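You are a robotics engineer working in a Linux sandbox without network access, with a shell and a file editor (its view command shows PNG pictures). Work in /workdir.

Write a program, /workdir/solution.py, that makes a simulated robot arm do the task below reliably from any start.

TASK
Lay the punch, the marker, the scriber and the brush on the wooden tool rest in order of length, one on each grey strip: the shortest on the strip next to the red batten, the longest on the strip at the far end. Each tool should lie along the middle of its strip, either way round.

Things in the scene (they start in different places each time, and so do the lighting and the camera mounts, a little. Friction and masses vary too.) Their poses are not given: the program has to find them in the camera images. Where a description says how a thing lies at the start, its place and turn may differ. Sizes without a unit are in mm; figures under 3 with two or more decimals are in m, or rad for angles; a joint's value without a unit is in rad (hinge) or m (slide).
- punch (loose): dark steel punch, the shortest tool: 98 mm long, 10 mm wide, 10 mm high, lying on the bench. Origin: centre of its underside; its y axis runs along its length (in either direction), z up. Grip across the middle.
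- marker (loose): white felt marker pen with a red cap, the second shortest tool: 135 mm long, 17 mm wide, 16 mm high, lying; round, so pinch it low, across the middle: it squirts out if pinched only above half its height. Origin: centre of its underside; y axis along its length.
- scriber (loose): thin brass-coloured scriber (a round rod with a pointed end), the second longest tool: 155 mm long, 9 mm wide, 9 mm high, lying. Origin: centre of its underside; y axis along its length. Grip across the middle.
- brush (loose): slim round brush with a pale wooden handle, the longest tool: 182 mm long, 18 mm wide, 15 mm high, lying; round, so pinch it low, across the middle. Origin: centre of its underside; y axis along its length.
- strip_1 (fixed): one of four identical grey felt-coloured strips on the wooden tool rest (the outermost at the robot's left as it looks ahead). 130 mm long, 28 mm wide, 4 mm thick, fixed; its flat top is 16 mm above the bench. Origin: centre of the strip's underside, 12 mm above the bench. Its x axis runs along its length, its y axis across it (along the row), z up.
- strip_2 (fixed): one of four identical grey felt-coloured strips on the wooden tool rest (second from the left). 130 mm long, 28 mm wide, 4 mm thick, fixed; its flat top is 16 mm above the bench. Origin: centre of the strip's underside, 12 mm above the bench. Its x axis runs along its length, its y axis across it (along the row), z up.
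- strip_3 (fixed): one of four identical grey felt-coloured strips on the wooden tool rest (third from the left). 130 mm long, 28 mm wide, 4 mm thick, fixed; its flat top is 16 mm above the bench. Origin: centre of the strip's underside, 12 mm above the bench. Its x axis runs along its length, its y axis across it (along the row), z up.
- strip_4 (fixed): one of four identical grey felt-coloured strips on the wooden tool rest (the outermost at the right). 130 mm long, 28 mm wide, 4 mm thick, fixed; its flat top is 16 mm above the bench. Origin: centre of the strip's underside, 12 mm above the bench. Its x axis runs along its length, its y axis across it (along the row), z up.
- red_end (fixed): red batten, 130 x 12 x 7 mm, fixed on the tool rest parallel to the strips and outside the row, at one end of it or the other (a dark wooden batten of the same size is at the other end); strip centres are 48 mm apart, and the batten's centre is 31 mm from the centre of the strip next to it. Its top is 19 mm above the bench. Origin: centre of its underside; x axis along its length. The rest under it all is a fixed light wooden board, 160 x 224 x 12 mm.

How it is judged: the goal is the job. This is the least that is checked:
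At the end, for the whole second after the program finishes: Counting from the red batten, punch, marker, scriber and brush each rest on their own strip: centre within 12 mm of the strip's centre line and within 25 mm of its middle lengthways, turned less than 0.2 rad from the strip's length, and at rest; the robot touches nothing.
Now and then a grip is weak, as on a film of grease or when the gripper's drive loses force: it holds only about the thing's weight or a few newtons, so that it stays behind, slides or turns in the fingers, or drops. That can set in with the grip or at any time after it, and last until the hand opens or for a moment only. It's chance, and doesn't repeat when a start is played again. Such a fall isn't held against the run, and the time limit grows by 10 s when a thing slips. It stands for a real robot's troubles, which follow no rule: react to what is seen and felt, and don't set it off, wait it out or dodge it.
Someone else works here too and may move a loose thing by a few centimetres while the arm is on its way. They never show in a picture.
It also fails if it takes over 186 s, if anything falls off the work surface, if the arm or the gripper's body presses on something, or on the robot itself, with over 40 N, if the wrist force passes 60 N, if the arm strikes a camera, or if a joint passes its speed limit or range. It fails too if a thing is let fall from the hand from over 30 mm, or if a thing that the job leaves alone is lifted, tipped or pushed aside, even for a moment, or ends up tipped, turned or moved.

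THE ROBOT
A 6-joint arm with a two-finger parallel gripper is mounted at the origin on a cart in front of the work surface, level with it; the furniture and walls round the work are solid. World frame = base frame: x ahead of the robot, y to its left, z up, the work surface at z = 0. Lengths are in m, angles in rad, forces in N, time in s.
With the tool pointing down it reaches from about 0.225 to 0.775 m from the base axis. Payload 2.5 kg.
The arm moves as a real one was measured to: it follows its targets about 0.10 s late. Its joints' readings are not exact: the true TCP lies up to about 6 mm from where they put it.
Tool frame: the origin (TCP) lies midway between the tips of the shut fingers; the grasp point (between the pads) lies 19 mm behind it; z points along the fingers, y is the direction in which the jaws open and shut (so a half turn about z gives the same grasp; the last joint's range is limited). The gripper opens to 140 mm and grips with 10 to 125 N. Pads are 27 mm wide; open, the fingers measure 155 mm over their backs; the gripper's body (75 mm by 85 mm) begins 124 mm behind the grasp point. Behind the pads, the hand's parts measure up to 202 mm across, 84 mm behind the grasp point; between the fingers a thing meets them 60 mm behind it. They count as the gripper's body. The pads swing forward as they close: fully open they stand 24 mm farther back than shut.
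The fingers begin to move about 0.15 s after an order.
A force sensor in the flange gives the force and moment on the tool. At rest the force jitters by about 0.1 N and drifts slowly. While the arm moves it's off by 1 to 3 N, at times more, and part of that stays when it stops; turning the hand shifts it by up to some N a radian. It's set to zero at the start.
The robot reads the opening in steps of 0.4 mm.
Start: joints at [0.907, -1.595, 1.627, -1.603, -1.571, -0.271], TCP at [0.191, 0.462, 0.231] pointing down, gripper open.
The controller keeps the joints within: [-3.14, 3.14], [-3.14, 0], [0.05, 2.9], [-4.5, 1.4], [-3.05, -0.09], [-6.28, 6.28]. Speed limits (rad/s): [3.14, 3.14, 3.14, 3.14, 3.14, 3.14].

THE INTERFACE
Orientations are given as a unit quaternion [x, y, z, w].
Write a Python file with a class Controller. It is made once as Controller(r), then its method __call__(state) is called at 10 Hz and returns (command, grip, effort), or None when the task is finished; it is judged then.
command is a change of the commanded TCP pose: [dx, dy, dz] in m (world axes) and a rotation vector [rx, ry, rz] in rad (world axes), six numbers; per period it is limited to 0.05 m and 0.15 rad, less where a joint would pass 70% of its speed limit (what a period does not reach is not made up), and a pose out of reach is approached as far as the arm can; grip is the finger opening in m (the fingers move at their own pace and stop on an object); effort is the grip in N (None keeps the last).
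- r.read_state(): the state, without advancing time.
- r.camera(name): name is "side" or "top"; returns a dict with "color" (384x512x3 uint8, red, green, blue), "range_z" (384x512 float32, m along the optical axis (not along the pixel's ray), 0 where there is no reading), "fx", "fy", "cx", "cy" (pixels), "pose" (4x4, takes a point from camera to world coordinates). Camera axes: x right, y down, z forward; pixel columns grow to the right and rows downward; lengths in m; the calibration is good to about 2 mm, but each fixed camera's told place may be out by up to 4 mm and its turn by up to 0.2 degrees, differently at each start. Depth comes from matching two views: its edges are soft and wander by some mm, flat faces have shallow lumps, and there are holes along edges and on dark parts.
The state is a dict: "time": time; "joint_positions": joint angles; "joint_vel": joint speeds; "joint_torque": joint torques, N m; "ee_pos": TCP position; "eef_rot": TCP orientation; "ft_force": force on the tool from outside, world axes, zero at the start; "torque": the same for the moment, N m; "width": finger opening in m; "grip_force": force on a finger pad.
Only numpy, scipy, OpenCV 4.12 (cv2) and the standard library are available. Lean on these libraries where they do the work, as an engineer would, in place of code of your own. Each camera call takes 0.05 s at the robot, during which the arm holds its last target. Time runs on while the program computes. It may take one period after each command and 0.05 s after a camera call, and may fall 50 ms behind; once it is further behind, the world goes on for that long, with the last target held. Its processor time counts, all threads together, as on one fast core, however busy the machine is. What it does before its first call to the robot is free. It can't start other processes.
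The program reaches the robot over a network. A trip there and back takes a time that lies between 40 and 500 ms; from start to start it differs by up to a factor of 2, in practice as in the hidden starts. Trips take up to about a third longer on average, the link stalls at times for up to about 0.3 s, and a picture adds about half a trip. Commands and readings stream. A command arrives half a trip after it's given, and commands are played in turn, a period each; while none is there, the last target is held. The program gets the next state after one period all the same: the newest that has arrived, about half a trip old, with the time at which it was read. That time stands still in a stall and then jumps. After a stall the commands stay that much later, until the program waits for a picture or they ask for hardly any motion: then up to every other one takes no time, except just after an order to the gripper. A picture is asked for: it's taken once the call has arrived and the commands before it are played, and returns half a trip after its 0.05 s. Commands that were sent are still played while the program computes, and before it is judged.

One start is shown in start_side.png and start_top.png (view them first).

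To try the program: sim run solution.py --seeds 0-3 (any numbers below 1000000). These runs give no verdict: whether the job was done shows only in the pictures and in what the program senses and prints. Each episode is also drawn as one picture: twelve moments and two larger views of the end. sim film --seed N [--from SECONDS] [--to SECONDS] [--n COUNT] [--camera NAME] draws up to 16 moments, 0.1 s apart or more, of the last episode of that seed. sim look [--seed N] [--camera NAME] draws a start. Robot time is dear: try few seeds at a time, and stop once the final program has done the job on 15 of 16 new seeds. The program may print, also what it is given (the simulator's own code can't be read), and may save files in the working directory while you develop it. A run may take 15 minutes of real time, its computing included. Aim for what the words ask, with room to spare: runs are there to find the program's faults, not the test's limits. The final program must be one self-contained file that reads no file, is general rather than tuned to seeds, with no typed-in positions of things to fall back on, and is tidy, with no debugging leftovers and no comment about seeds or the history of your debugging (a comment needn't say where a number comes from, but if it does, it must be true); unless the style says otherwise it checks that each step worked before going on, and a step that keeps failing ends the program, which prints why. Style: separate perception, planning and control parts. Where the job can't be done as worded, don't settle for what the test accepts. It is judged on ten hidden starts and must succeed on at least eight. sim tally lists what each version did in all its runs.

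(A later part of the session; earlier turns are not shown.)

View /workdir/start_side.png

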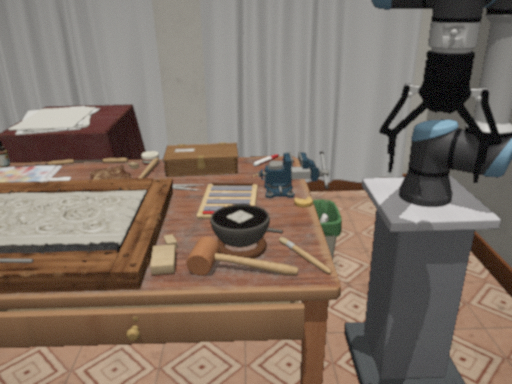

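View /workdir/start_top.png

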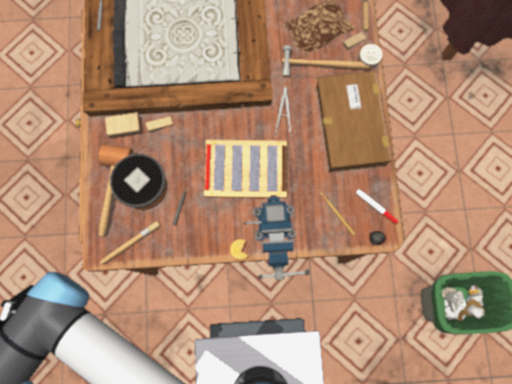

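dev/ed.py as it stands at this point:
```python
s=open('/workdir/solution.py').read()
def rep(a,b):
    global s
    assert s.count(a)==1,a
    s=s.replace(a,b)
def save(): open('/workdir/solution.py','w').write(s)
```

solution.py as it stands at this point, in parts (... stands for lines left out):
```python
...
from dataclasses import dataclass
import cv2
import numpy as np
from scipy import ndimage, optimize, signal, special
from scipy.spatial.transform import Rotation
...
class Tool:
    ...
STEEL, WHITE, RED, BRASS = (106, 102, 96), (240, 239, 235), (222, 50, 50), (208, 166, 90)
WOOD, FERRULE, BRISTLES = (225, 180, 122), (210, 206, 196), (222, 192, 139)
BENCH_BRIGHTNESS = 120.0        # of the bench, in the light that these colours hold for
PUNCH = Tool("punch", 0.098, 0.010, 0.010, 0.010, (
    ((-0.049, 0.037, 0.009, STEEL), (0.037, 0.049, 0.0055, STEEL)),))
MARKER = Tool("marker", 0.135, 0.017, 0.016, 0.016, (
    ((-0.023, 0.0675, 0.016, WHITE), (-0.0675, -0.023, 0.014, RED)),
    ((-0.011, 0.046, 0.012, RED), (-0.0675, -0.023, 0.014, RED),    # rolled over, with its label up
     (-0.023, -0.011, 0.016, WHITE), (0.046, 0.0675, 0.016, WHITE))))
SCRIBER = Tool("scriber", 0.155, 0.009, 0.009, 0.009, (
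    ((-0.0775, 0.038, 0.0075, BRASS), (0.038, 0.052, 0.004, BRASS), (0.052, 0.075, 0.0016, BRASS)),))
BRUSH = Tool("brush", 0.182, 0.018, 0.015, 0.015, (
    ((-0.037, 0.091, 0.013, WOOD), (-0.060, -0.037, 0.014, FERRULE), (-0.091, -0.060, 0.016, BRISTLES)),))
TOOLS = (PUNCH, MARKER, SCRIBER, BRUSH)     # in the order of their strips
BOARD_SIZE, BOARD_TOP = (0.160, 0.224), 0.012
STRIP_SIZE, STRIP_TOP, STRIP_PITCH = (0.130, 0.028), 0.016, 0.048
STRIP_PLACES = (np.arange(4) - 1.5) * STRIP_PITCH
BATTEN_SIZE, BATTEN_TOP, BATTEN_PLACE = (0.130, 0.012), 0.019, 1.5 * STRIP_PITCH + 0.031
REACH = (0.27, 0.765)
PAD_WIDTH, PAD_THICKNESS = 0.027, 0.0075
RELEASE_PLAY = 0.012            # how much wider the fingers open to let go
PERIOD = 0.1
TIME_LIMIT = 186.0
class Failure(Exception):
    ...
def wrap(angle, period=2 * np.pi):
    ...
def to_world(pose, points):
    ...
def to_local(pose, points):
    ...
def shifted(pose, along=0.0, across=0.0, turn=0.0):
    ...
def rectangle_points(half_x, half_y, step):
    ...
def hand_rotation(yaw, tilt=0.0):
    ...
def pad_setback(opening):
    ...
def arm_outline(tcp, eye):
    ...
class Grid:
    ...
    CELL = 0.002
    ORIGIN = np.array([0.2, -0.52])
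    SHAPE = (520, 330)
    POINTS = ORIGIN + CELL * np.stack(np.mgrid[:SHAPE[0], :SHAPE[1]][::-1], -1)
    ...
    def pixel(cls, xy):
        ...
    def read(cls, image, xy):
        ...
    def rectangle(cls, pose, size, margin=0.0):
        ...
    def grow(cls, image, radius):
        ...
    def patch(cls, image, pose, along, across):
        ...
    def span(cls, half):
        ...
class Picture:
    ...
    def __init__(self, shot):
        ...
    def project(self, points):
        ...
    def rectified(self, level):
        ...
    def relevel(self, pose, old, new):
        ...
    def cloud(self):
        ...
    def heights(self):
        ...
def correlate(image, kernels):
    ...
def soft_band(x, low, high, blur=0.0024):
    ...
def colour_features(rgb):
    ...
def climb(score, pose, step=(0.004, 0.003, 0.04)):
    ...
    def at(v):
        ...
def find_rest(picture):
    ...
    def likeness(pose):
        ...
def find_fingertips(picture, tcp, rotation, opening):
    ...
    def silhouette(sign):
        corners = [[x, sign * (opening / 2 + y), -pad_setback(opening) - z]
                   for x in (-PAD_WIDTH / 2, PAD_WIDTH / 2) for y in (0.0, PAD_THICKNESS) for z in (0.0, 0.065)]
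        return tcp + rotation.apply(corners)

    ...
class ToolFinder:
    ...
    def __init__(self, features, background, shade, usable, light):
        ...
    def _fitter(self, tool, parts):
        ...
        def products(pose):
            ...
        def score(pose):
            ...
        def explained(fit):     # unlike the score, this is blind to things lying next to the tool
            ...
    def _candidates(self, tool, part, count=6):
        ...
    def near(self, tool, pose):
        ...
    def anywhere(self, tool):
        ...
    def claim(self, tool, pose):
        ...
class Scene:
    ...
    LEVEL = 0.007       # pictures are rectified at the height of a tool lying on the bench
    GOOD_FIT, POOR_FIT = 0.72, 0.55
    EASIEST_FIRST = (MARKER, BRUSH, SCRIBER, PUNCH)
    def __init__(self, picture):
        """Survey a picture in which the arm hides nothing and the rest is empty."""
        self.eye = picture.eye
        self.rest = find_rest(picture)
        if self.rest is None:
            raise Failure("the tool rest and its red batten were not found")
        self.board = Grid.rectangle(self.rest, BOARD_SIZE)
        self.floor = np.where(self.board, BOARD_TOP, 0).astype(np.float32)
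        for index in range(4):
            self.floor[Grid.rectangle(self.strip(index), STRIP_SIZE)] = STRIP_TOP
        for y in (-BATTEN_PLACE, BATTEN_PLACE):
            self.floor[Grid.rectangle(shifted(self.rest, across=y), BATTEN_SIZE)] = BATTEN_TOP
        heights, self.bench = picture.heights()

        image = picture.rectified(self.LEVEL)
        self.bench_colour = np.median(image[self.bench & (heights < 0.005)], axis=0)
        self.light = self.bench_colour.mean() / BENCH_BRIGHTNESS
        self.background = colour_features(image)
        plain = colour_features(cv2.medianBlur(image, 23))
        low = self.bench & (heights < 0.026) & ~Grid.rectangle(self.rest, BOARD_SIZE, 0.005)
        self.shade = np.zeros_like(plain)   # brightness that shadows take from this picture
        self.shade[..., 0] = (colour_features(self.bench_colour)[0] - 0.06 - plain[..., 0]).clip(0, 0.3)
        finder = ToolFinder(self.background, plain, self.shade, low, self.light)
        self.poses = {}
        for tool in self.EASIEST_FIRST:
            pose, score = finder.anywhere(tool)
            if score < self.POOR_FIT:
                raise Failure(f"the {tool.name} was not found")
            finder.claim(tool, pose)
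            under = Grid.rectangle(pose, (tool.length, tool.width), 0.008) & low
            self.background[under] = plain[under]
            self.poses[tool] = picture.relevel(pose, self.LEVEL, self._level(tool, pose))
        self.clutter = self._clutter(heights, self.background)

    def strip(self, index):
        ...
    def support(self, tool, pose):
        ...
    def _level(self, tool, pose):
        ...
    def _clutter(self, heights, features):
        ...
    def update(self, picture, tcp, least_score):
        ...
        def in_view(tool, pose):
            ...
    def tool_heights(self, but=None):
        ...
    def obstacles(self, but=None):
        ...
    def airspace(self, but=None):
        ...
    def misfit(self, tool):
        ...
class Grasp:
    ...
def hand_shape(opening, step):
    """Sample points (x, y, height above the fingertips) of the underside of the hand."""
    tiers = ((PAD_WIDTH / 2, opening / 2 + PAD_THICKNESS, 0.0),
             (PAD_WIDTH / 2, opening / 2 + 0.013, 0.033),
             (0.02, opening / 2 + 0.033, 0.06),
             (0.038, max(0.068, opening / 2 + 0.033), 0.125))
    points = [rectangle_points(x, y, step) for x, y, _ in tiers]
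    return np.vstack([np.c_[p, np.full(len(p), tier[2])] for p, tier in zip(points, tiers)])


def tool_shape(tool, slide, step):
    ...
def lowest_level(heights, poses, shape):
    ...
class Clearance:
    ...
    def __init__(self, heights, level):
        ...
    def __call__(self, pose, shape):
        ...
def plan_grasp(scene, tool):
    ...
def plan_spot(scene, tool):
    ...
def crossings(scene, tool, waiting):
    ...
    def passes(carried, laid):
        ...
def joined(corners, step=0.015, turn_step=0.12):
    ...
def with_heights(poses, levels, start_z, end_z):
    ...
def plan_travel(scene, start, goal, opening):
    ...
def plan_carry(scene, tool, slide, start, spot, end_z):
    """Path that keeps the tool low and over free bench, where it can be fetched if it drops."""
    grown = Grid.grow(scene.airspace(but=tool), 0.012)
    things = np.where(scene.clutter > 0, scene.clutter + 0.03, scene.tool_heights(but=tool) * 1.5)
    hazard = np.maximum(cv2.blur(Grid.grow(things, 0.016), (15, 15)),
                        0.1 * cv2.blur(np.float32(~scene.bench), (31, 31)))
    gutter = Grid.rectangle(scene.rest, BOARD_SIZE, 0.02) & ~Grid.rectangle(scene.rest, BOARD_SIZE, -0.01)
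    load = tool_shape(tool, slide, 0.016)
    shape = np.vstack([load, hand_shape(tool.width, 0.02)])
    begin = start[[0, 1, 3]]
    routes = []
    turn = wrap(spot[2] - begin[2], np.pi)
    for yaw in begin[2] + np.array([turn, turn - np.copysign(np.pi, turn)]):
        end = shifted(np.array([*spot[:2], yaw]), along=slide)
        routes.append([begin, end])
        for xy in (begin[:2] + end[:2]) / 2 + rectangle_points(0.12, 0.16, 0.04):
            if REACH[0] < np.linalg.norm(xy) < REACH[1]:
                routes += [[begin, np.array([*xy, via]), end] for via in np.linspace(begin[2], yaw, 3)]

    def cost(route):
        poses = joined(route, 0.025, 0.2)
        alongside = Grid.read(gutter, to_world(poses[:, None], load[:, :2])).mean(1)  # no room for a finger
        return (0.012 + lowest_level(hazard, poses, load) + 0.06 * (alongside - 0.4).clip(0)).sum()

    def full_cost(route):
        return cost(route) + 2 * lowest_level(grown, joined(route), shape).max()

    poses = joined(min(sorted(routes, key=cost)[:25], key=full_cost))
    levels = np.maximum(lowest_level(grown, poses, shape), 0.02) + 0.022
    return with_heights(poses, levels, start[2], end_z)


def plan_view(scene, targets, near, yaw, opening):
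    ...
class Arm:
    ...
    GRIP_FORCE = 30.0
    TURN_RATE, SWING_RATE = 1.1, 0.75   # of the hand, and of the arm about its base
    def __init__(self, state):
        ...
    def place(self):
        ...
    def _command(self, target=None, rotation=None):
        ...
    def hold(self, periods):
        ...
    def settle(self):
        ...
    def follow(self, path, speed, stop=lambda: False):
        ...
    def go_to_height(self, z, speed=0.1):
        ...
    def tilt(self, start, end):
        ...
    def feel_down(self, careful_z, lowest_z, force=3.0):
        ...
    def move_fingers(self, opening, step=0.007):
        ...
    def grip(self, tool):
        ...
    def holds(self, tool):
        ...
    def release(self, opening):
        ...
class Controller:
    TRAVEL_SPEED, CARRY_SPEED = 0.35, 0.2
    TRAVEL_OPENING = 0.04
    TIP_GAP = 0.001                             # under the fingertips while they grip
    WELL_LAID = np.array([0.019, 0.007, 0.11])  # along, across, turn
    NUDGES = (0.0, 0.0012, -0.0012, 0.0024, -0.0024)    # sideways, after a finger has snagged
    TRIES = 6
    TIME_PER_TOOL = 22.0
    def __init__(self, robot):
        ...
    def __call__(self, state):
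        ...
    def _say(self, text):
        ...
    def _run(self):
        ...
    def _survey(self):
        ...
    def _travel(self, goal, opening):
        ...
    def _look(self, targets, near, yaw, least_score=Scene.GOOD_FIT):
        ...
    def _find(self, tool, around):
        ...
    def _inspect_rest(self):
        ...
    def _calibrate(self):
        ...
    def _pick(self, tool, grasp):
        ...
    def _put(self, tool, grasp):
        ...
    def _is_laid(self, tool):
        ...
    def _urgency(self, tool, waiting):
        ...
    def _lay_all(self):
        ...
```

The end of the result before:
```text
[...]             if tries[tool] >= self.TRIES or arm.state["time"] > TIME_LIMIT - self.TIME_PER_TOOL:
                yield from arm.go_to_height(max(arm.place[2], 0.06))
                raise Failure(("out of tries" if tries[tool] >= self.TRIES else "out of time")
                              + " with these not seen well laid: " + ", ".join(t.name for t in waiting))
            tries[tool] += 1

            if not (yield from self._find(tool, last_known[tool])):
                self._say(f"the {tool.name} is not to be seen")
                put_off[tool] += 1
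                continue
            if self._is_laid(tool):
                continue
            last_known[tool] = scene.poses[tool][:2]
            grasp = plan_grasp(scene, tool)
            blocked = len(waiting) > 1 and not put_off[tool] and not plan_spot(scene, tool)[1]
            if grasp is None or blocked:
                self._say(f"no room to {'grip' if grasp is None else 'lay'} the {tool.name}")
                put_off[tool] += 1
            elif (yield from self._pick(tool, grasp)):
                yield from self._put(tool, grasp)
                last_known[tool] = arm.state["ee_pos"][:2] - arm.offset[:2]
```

```bash
cd /workdir; python3 - <<'E'
import sys;sys.path.insert(0,'dev')
from ed import rep,save
rep('''             (0.02, opening / 2 + 0.033, 0.06),
             (0.038, max(0.068, opening / 2 + 0.033), 0.125))''','''             (0.02, opening / 2 + 0.030, 0.06),
             (0.02, opening / 2 + 0.035, 0.095),
             (0.038, max(0.068, opening / 2 + 0.035), 0.125))''')
rep('''        self.board = Grid.rectangle(self.rest, BOARD_SIZE)
        self.floor = np.where(self.board, BOARD_TOP, 0).astype(np.float32)
''','''        self.floor = np.float32(BOARD_TOP * Grid.rectangle(self.rest, BOARD_SIZE))   # bench and rest
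''')
rep('''                   for x in (-PAD_WIDTH / 2, PAD_WIDTH / 2) for y in (0.0, PAD_THICKNESS) for z in (0.0, 0.065)]''','''                   for x in (-PAD_WIDTH / 2, PAD_WIDTH / 2)
                   for y in (0.0, PAD_THICKNESS) for z in (0.0, 0.065)]''')
rep('''        alongside = Grid.read(gutter, to_world(poses[:, None], load[:, :2])).mean(1)  # no room for a finger
''','''        alongside = Grid.read(gutter, to_world(poses[:, None], load[:, :2])).mean(1)
''')
rep('''    gutter = Grid.rect''','''    # A tool dropped alongside the board's edge leaves no room for a finger.
    gutter = Grid.rect''')
save()
E
OMP_NUM_THREADS=1 python3 dev/p.py | cut -c1-10,88-| sed -n '3,4p;9p;11p;16p'; md5sum solution.py; sim run solution.py --seeds 100-103
```

```text
cap2.pkl 1[(0, 12, 41, 0), (0, 12, 41, 0), (0, 6, 41, 0), (0, 12, 82, -9)]
cap3.pkl 1[(0, 12, 41, 0), (0, 12, 41, 0), (0, 12, 49, 0), (0, 6, 41, 0)]
cap8.pkl 1[(0, 12, 41, 0), (0, 12, 41, 0), (0, 2, 41, 0), (0, 12, 52, 0)]
cap10.pkl  [(0, 12, 41, 0), (0, 6, 41, 0), (0, 12, 41, 0), (0, 12, 41, 0)]
cap15.pkl  [(0, 12, 41, 0), (0, 12, 41, 0), (0, 12, 41, 0), (-15, 12, 41, 0)]
17af1c8f7fd10e21199c67fcae6cd401  solution.py
seed 100: ran (85.1 s, 2.18 s of it while the program computed)
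  peaks (forces smoothed over 0.04 s; joint_speed as a share of its limit): {'wrist_N': 21.55, 'joint_speed': 0.47}
  printed:
      28.8 s  set down the brush
      48.0 s  set down the marker
      64.5 s  set down the scriber
      81.9 s  set down the punch
      83.1 s  done: all four tools are seen on their strips
      83.1 s  punch: off by 0 mm along, 1 mm across, 0.02 rad
      83.1 s  marker: off by 2 mm along, 2 mm across, 0.01 rad
      83.1 s  scriber: off by 3 mm along, 1 mm across, 0.02 rad
      83.1 s  brush: off by 1 mm along, 1 mm across, 0.02 rad
seed 101: ran (94.16 s, 1.76 s of it while the program computed)
  peaks (forces smoothed over 0.04 s; joint_speed as a share of its limit): {'wrist_N': 23.83, 'joint_speed': 0.54}
  printed:
      31.5 s  set down the punch
      50.7 s  set down the scriber
      70.3 s  set down the marker
      90.9 s  set down the brush
      92.0 s  done: all four tools are seen on their strips
      92.0 s  punch: off by 2 mm along, 1 mm across, 0.02 rad
      92.0 s  marker: off by 2 mm along, 1 mm across, 0.03 rad
      92.0 s  scriber: off by 4 mm along, 0 mm across, 0.02 rad
      92.0 s  brush: off by 6 mm along, 0 mm across, 0.02 rad
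seed 102: ran (85.27 s, 2.23 s of it while the program computed)
  peaks (forces smoothed over 0.04 s; joint_speed as a share of its limit): {'wrist_N': 25.04, 'joint_speed': 0.47}; upsets: ['punch was moved 26 mm at 27.5 s']
  printed:
      26.7 s  set down the marker
      45.1 s  set down the brush
      63.6 s  set down the scriber
      82.4 s  set down the punch
      83.4 s  done: all four tools are seen on their strips
      83.4 s  punch: off by 3 mm along, 1 mm across, 0.02 rad
      83.4 s  marker: off by 0 mm along, 1 mm across, 0.00 rad
      83.4 s  scriber: off by 3 mm along, 1 mm across, 0.02 rad
      83.4 s  brush: off by 0 mm along, 0 mm across, 0.06 rad
seed 103: ran (81.64 s, 2.16 s of it while the program computed)
  peaks (forces smoothed over 0.04 s; joint_speed as a share of its limit): {'wrist_N': 25.21, 'joint_speed': 0.53}; upsets: ['punch was moved 18 mm at 28.7 s']
  printed:
      27.8 s  set down the marker
      43.8 s  set down the scriber
      61.3 s  set down the brush
      78.7 s  set down the punch
      79.7 s  done: all four tools are seen on their strips
      79.7 s  punch: off by 2 mm along, 0 mm across, 0.02 rad
      79.7 s  marker: off by 0 mm along, 0 mm across, 0.01 rad
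      79.7 s  scriber: off by 4 mm along, 0 mm across, 0.02 rad
      79.7 s  brush: off by 4 mm along, 1 mm across, 0.02 rad
seed 100 drawn, picture: /workdir/pics/film_37_100.png
seed 101 drawn, picture: /workdir/pics/film_37_101.png
seed 102 drawn, picture: /workdir/pics/film_37_102.png
seed 103 drawn, picture: /workdir/pics/film_37_103.png
4 run
```

```bash
cd /workdir; for r in 104-107 108-111 112-115; do sim run solution.py --seeds $r | grep -v -E "set down|printed|drawn"; done
python3 - <<'E'
import cv2,glob,numpy as np
ims=[]
for s in range(100,116):
    f=glob.glob(f'/workdir/pics/film_*_{s}.png')[0];im=cv2.imread(f)[675:,:600][90:340,90:510]
    im=cv2.resize(np.uint8(np.clip(im*1.35,0,255)),None,fx=1.15,fy=1.15,interpolation=cv2.INTER_CUBIC);cv2.putText(im,str(s),(5,20),0,.7,(255,255,255),2);ims.append(im)
cv2.imwrite('/workdir/data/m.png',np.vstack([np.hstack(ims[i:i+4]) for i in range(0,16,4)]))
E
```

View /workdir/data/m.png

```text
seed 104: ran (89.63 s, 2.12 s of it while the program computed)
  peaks (forces smoothed over 0.04 s; joint_speed as a share of its limit): {'wrist_N': 23.52, 'joint_speed': 0.46}
      87.6 s  done: all four tools are seen on their strips
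      87.6 s  punch: off by 2 mm along, 0 mm across, 0.02 rad
      87.6 s  marker: off by 3 mm along, 0 mm across, 0.01 rad
      87.6 s  scriber: off by 3 mm along, 0 mm across, 0.02 rad
      87.6 s  brush: off by 3 mm along, 0 mm across, 0.01 rad
seed 105: ran (81.58 s, 2.11 s of it while the program computed)
  peaks (forces smoothed over 0.04 s; joint_speed as a share of its limit): {'wrist_N': 25.63, 'joint_speed': 0.53}; upsets: ['punch was moved 29 mm at 2.7 s']
      68.2 s  weak grip on the brush
      79.8 s  done: all four tools are seen on their strips
      79.8 s  punch: off by 5 mm along, 1 mm across, 0.02 rad
      79.8 s  marker: off by 2 mm along, 2 mm across, 0.02 rad
      79.8 s  scriber: off by 1 mm along, 1 mm across, 0.02 rad
      79.8 s  brush: off by 2 mm along, 1 mm across, 0.03 rad
seed 106: ran (93.54 s, 2.3 s of it while the program computed)
  peaks (forces smoothed over 0.04 s; joint_speed as a share of its limit): {'wrist_N': 23.98, 'joint_speed': 0.44}
      91.3 s  done: all four tools are seen on their strips
      91.3 s  punch: off by 2 mm along, 0 mm across, 0.04 rad
      91.3 s  marker: off by 2 mm along, 1 mm across, 0.00 rad
      91.3 s  scriber: off by 2 mm along, 1 mm across, 0.02 rad
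      91.3 s  brush: off by 2 mm along, 2 mm across, 0.00 rad
seed 107: ran (82.83 s, 2.1 s of it while the program computed)
  peaks (forces smoothed over 0.04 s; joint_speed as a share of its limit): {'wrist_N': 25.64, 'joint_speed': 0.47}
      80.9 s  done: all four tools are seen on their strips
      80.9 s  punch: off by 0 mm along, 1 mm across, 0.02 rad
      80.9 s  marker: off by 3 mm along, 1 mm across, 0.01 rad
      80.9 s  scriber: off by 3 mm along, 1 mm across, 0.02 rad
      80.9 s  brush: off by 1 mm along, 1 mm across, 0.00 rad
4 run
seed 108: ran (86.1 s, 2.08 s of it while the program computed)
  peaks (forces smoothed over 0.04 s; joint_speed as a share of its limit): {'wrist_N': 24.36, 'joint_speed': 0.51}; upsets: ['punch was moved 27 mm at 4.3 s']
      84.1 s  done: all four tools are seen on their strips
      84.1 s  punch: off by 0 mm along, 0 mm across, 0.02 rad
      84.1 s  marker: off by 3 mm along, 1 mm across, 0.02 rad
      84.1 s  scriber: off by 2 mm along, 1 mm across, 0.02 rad
      84.1 s  brush: off by 2 mm along, 1 mm across, 0.01 rad
seed 109: ran (94.22 s, 2.12 s of it while the program computed)
  peaks (forces smoothed over 0.04 s; joint_speed as a share of its limit): {'wrist_N': 22.84, 'joint_speed': 0.48}
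      22.3 s  weak grip on the scriber
      24.7 s  weak grip on the scriber
      92.2 s  done: all four tools are seen on their strips
      92.2 s  punch: off by 2 mm along, 1 mm across, 0.01 rad
      92.2 s  marker: off by 2 mm along, 1 mm across, 0.01 rad
      92.2 s  scriber: off by 5 mm along, 1 mm across, 0.02 rad
      92.2 s  brush: off by 1 mm along, 1 mm across, 0.01 rad
seed 110: ran (94.87 s, 2.14 s of it while the program computed)
  peaks (forces smoothed over 0.04 s; joint_speed as a share of its limit): {'wrist_N': 23.45, 'joint_speed': 0.51}
      92.6 s  done: all four tools are seen on their strips
      92.6 s  punch: off by 3 mm along, 3 mm across, 0.02 rad
      92.6 s  marker: off by 4 mm along, 2 mm across, 0.05 rad
      92.6 s  scriber: off by 3 mm along, 0 mm across, 0.02 rad
      92.6 s  brush: off by 2 mm along, 1 mm across, 0.02 rad
seed 111: ran (113.48 s, 6.61 s of it while the program computed)
  peaks (forces smoothed over 0.04 s; joint_speed as a share of its limit): {'wrist_N': 25.1, 'joint_speed': 0.54}
      21.7 s  weak grip on the marker
      54.9 s  the fingers did not come down beside the scriber
      60.6 s  the fingers did not come down beside the scriber
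      96.1 s  the punch is not to be seen
      99.8 s  the punch is not to be seen
     103.5 s  the punch is not to be seen
     107.3 s  the punch is not to be seen
     110.9 s  the punch is not to be seen
     112.0 s  gave up: out of tries with these not seen well laid: punch
4 run
seed 112: ran (91.96 s, 2.06 s of it while the program computed)
  peaks (forces smoothed over 0.04 s; joint_speed as a share of its limit): {'wrist_N': 29.89, 'joint_speed': 0.5}
      90.0 s  done: all four tools are seen on their strips
      90.0 s  punch: off by 1 mm along, 1 mm across, 0.03 rad
      90.0 s  marker: off by 1 mm along, 1 mm across, 0.00 rad
      90.0 s  scriber: off by 2 mm along, 1 mm across, 0.02 rad
      90.0 s  brush: off by 5 mm along, 2 mm across, 0.01 rad
seed 113: ran (91.82 s, 2.1 s of it while the program computed)
  peaks (forces smoothed over 0.04 s; joint_speed as a share of its limit): {'wrist_N': 26.12, 'joint_speed': 0.54}
      89.5 s  done: all four tools are seen on their strips
      89.5 s  punch: off by 3 mm along, 0 mm across, 0.02 rad
      89.5 s  marker: off by 2 mm along, 0 mm across, 0.00 rad
      89.5 s  scriber: off by 6 mm along, 0 mm across, 0.02 rad
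      89.5 s  brush: off by 2 mm along, 0 mm across, 0.01 rad
seed 114: ran (94.17 s, 2.12 s of it while the program computed)
  peaks (forces smoothed over 0.04 s; joint_speed as a share of its limit): {'wrist_N': 25.36, 'joint_speed': 0.46}
      92.1 s  done: all four tools are seen on their strips
      92.1 s  punch: off by 2 mm along, 1 mm across, 0.01 rad
      92.1 s  marker: off by 0 mm along, 1 mm across, 0.03 rad
      92.1 s  scriber: off by 2 mm along, 1 mm across, 0.02 rad
      92.1 s  brush: off by 1 mm along, 1 mm across, 0.03 rad
seed 115: ran (88.05 s, 2.18 s of it while the program computed)
  peaks (forces smoothed over 0.04 s; joint_speed as a share of its limit): {'wrist_N': 26.24, 'joint_speed': 0.46}
      86.1 s  done: all four tools are seen on their strips
      86.1 s  punch: off by 3 mm along, 1 mm across, 0.02 rad
      86.1 s  marker: off by 1 mm along, 0 mm across, 0.01 rad
      86.1 s  scriber: off by 2 mm along, 1 mm across, 0.02 rad
      86.1 s  brush: off by 2 mm along, 1 mm across, 0.04 rad
4 run
```

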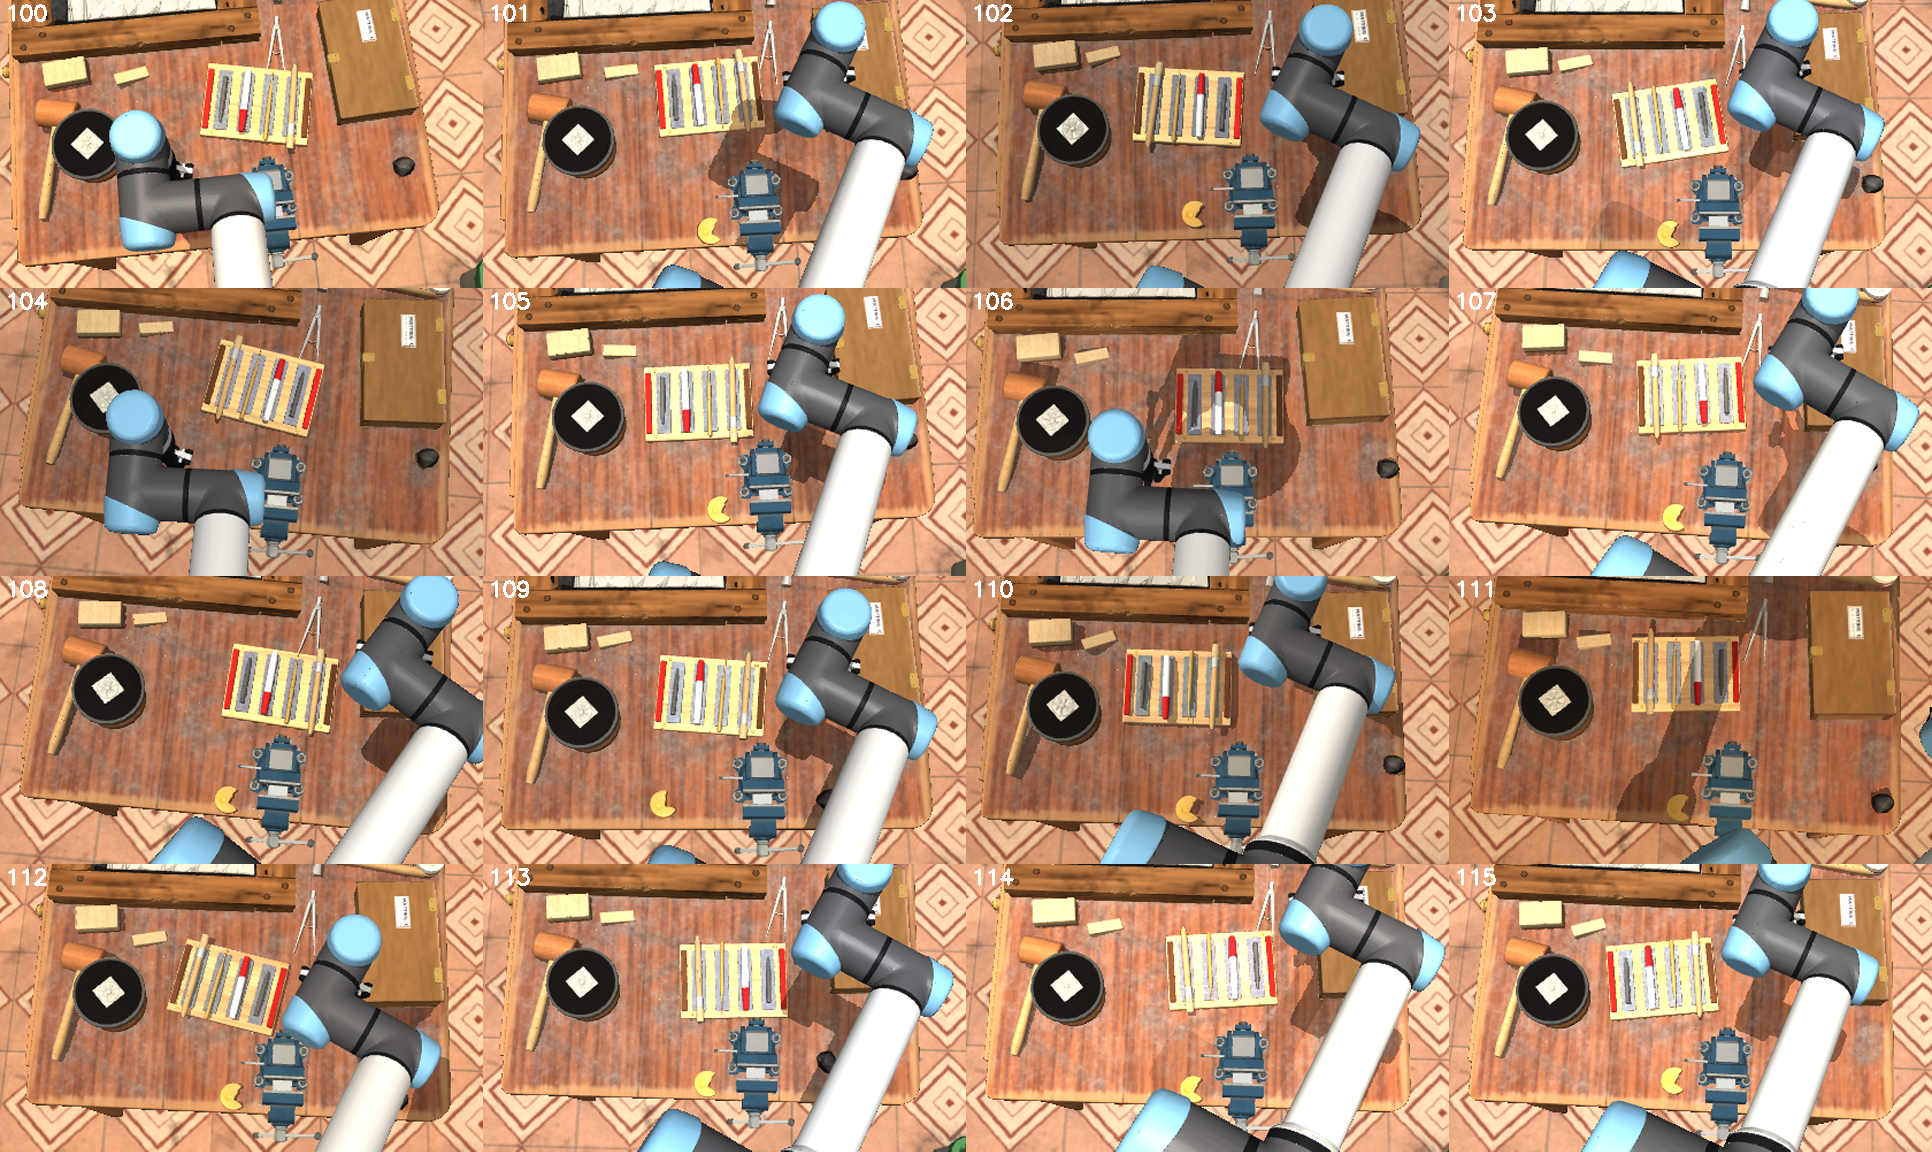

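```bash
cd /workdir; sim look --seed 111 --camera top; sim film --seed 111 --from 49 --to 71 --n 12 --camera top; sim film --seed 111 --from 52 --to 68 --n 9 --camera side; ls -t pics | head -4; sim tally | tail -8
```

```text
picture: /workdir/pics/look_10.png
picture: /workdir/pics/part_1_111.png
picture: /workdir/pics/part_2_111.png
part_2_111.png
part_1_111.png
look_10.png
film_49_115.png
version 2, dev/cap.py: 16 runs, on seeds 2-17; peak wrist force 0 N, highest fall 0 mm, largest shift of a thing to be left alone 0 mm
version 3, dev/exp1.py: 1 runs, on seeds 13; peak wrist force 44 N, highest fall 0 mm, largest shift of a thing to be left alone 0 mm
version 4, dev/dbg.py: 2 runs, on seeds 0-1; peak wrist force 36 N, highest fall 0 mm, largest shift of a thing to be left alone 0 mm
version 5, dev/dbg.py: 4 runs, on seeds 2-5; peak wrist force 27 N, highest fall 0 mm, largest shift of a thing to be left alone 0 mm
version 6, dev/dbg_inj.py: 3 runs, on seeds 6-8; peak wrist force 26 N, highest fall 13 mm, largest shift of a thing to be left alone 0 mm
version 7, dev/dbg_inj.py: 2 runs, on seeds 6-7; peak wrist force 26 N, highest fall 22 mm, largest shift of a thing to be left alone 0 mm
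version 8, dev/dbg.py: 3 runs, on seeds 9-11; peak wrist force 26 N, highest fall 0 mm, largest shift of a thing to be left alone 0 mm
version 9, solution.py as it stands: 16 runs, on seeds 100-115; peak wrist force 30 N, highest fall 0 mm, largest shift of a thing to be left alone 0 mm
```

View /workdir/pics/look_10.png

View /workdir/pics/part_2_111.png

View /workdir/pics/part_1_111.png

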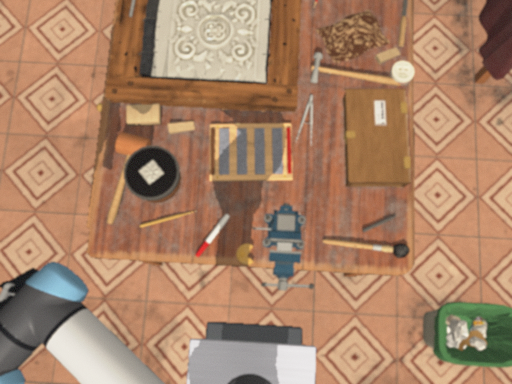

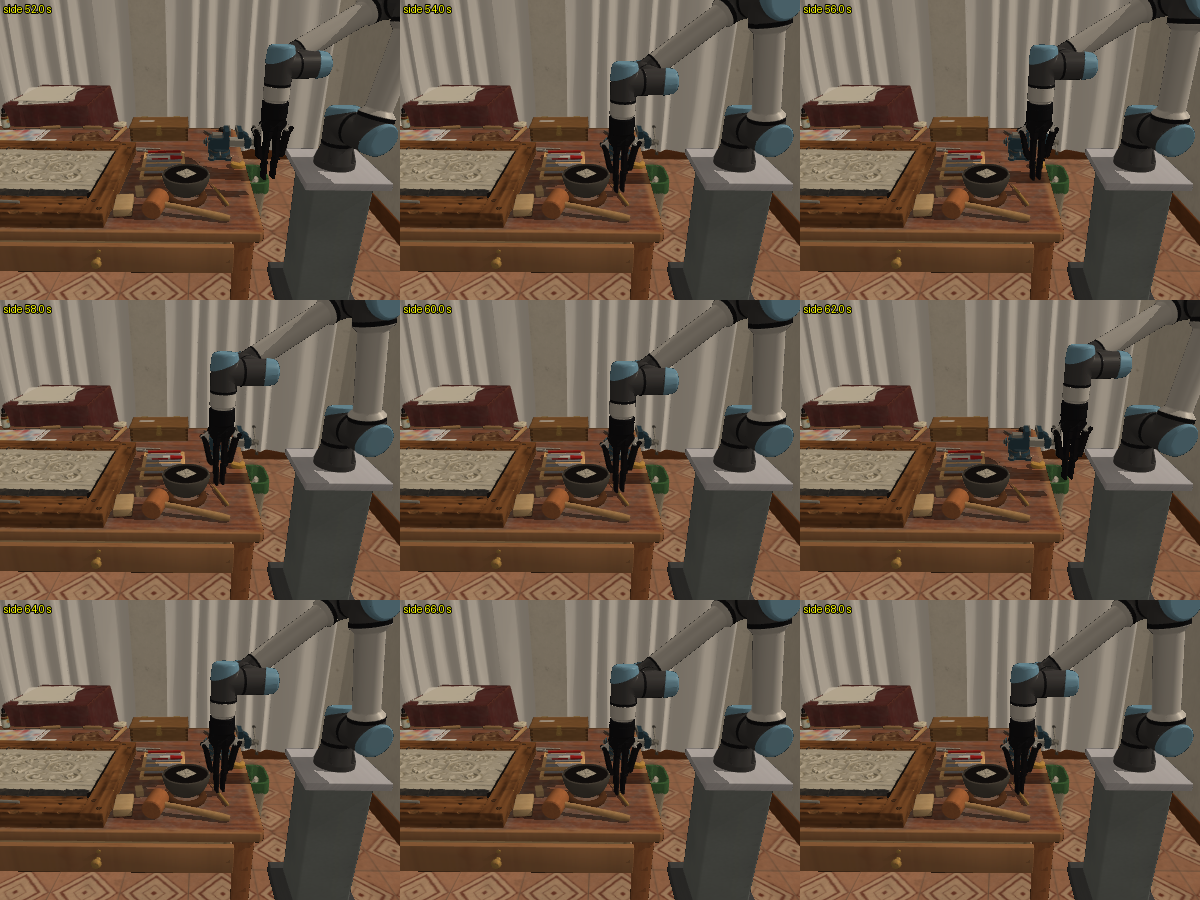

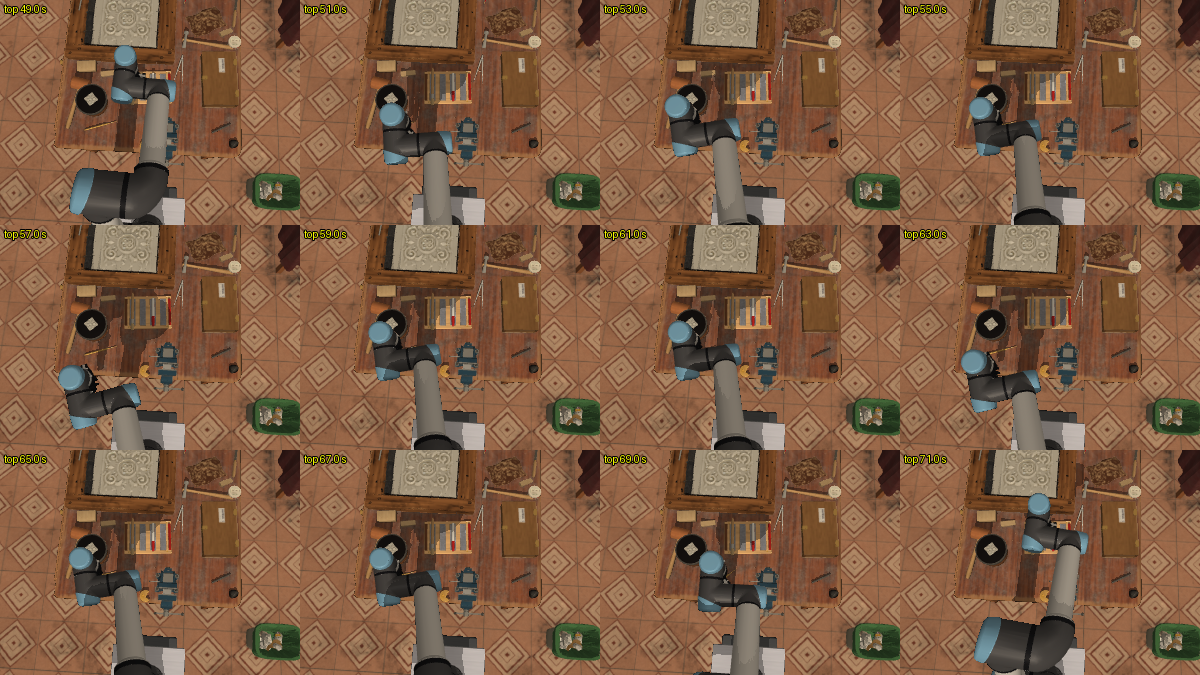

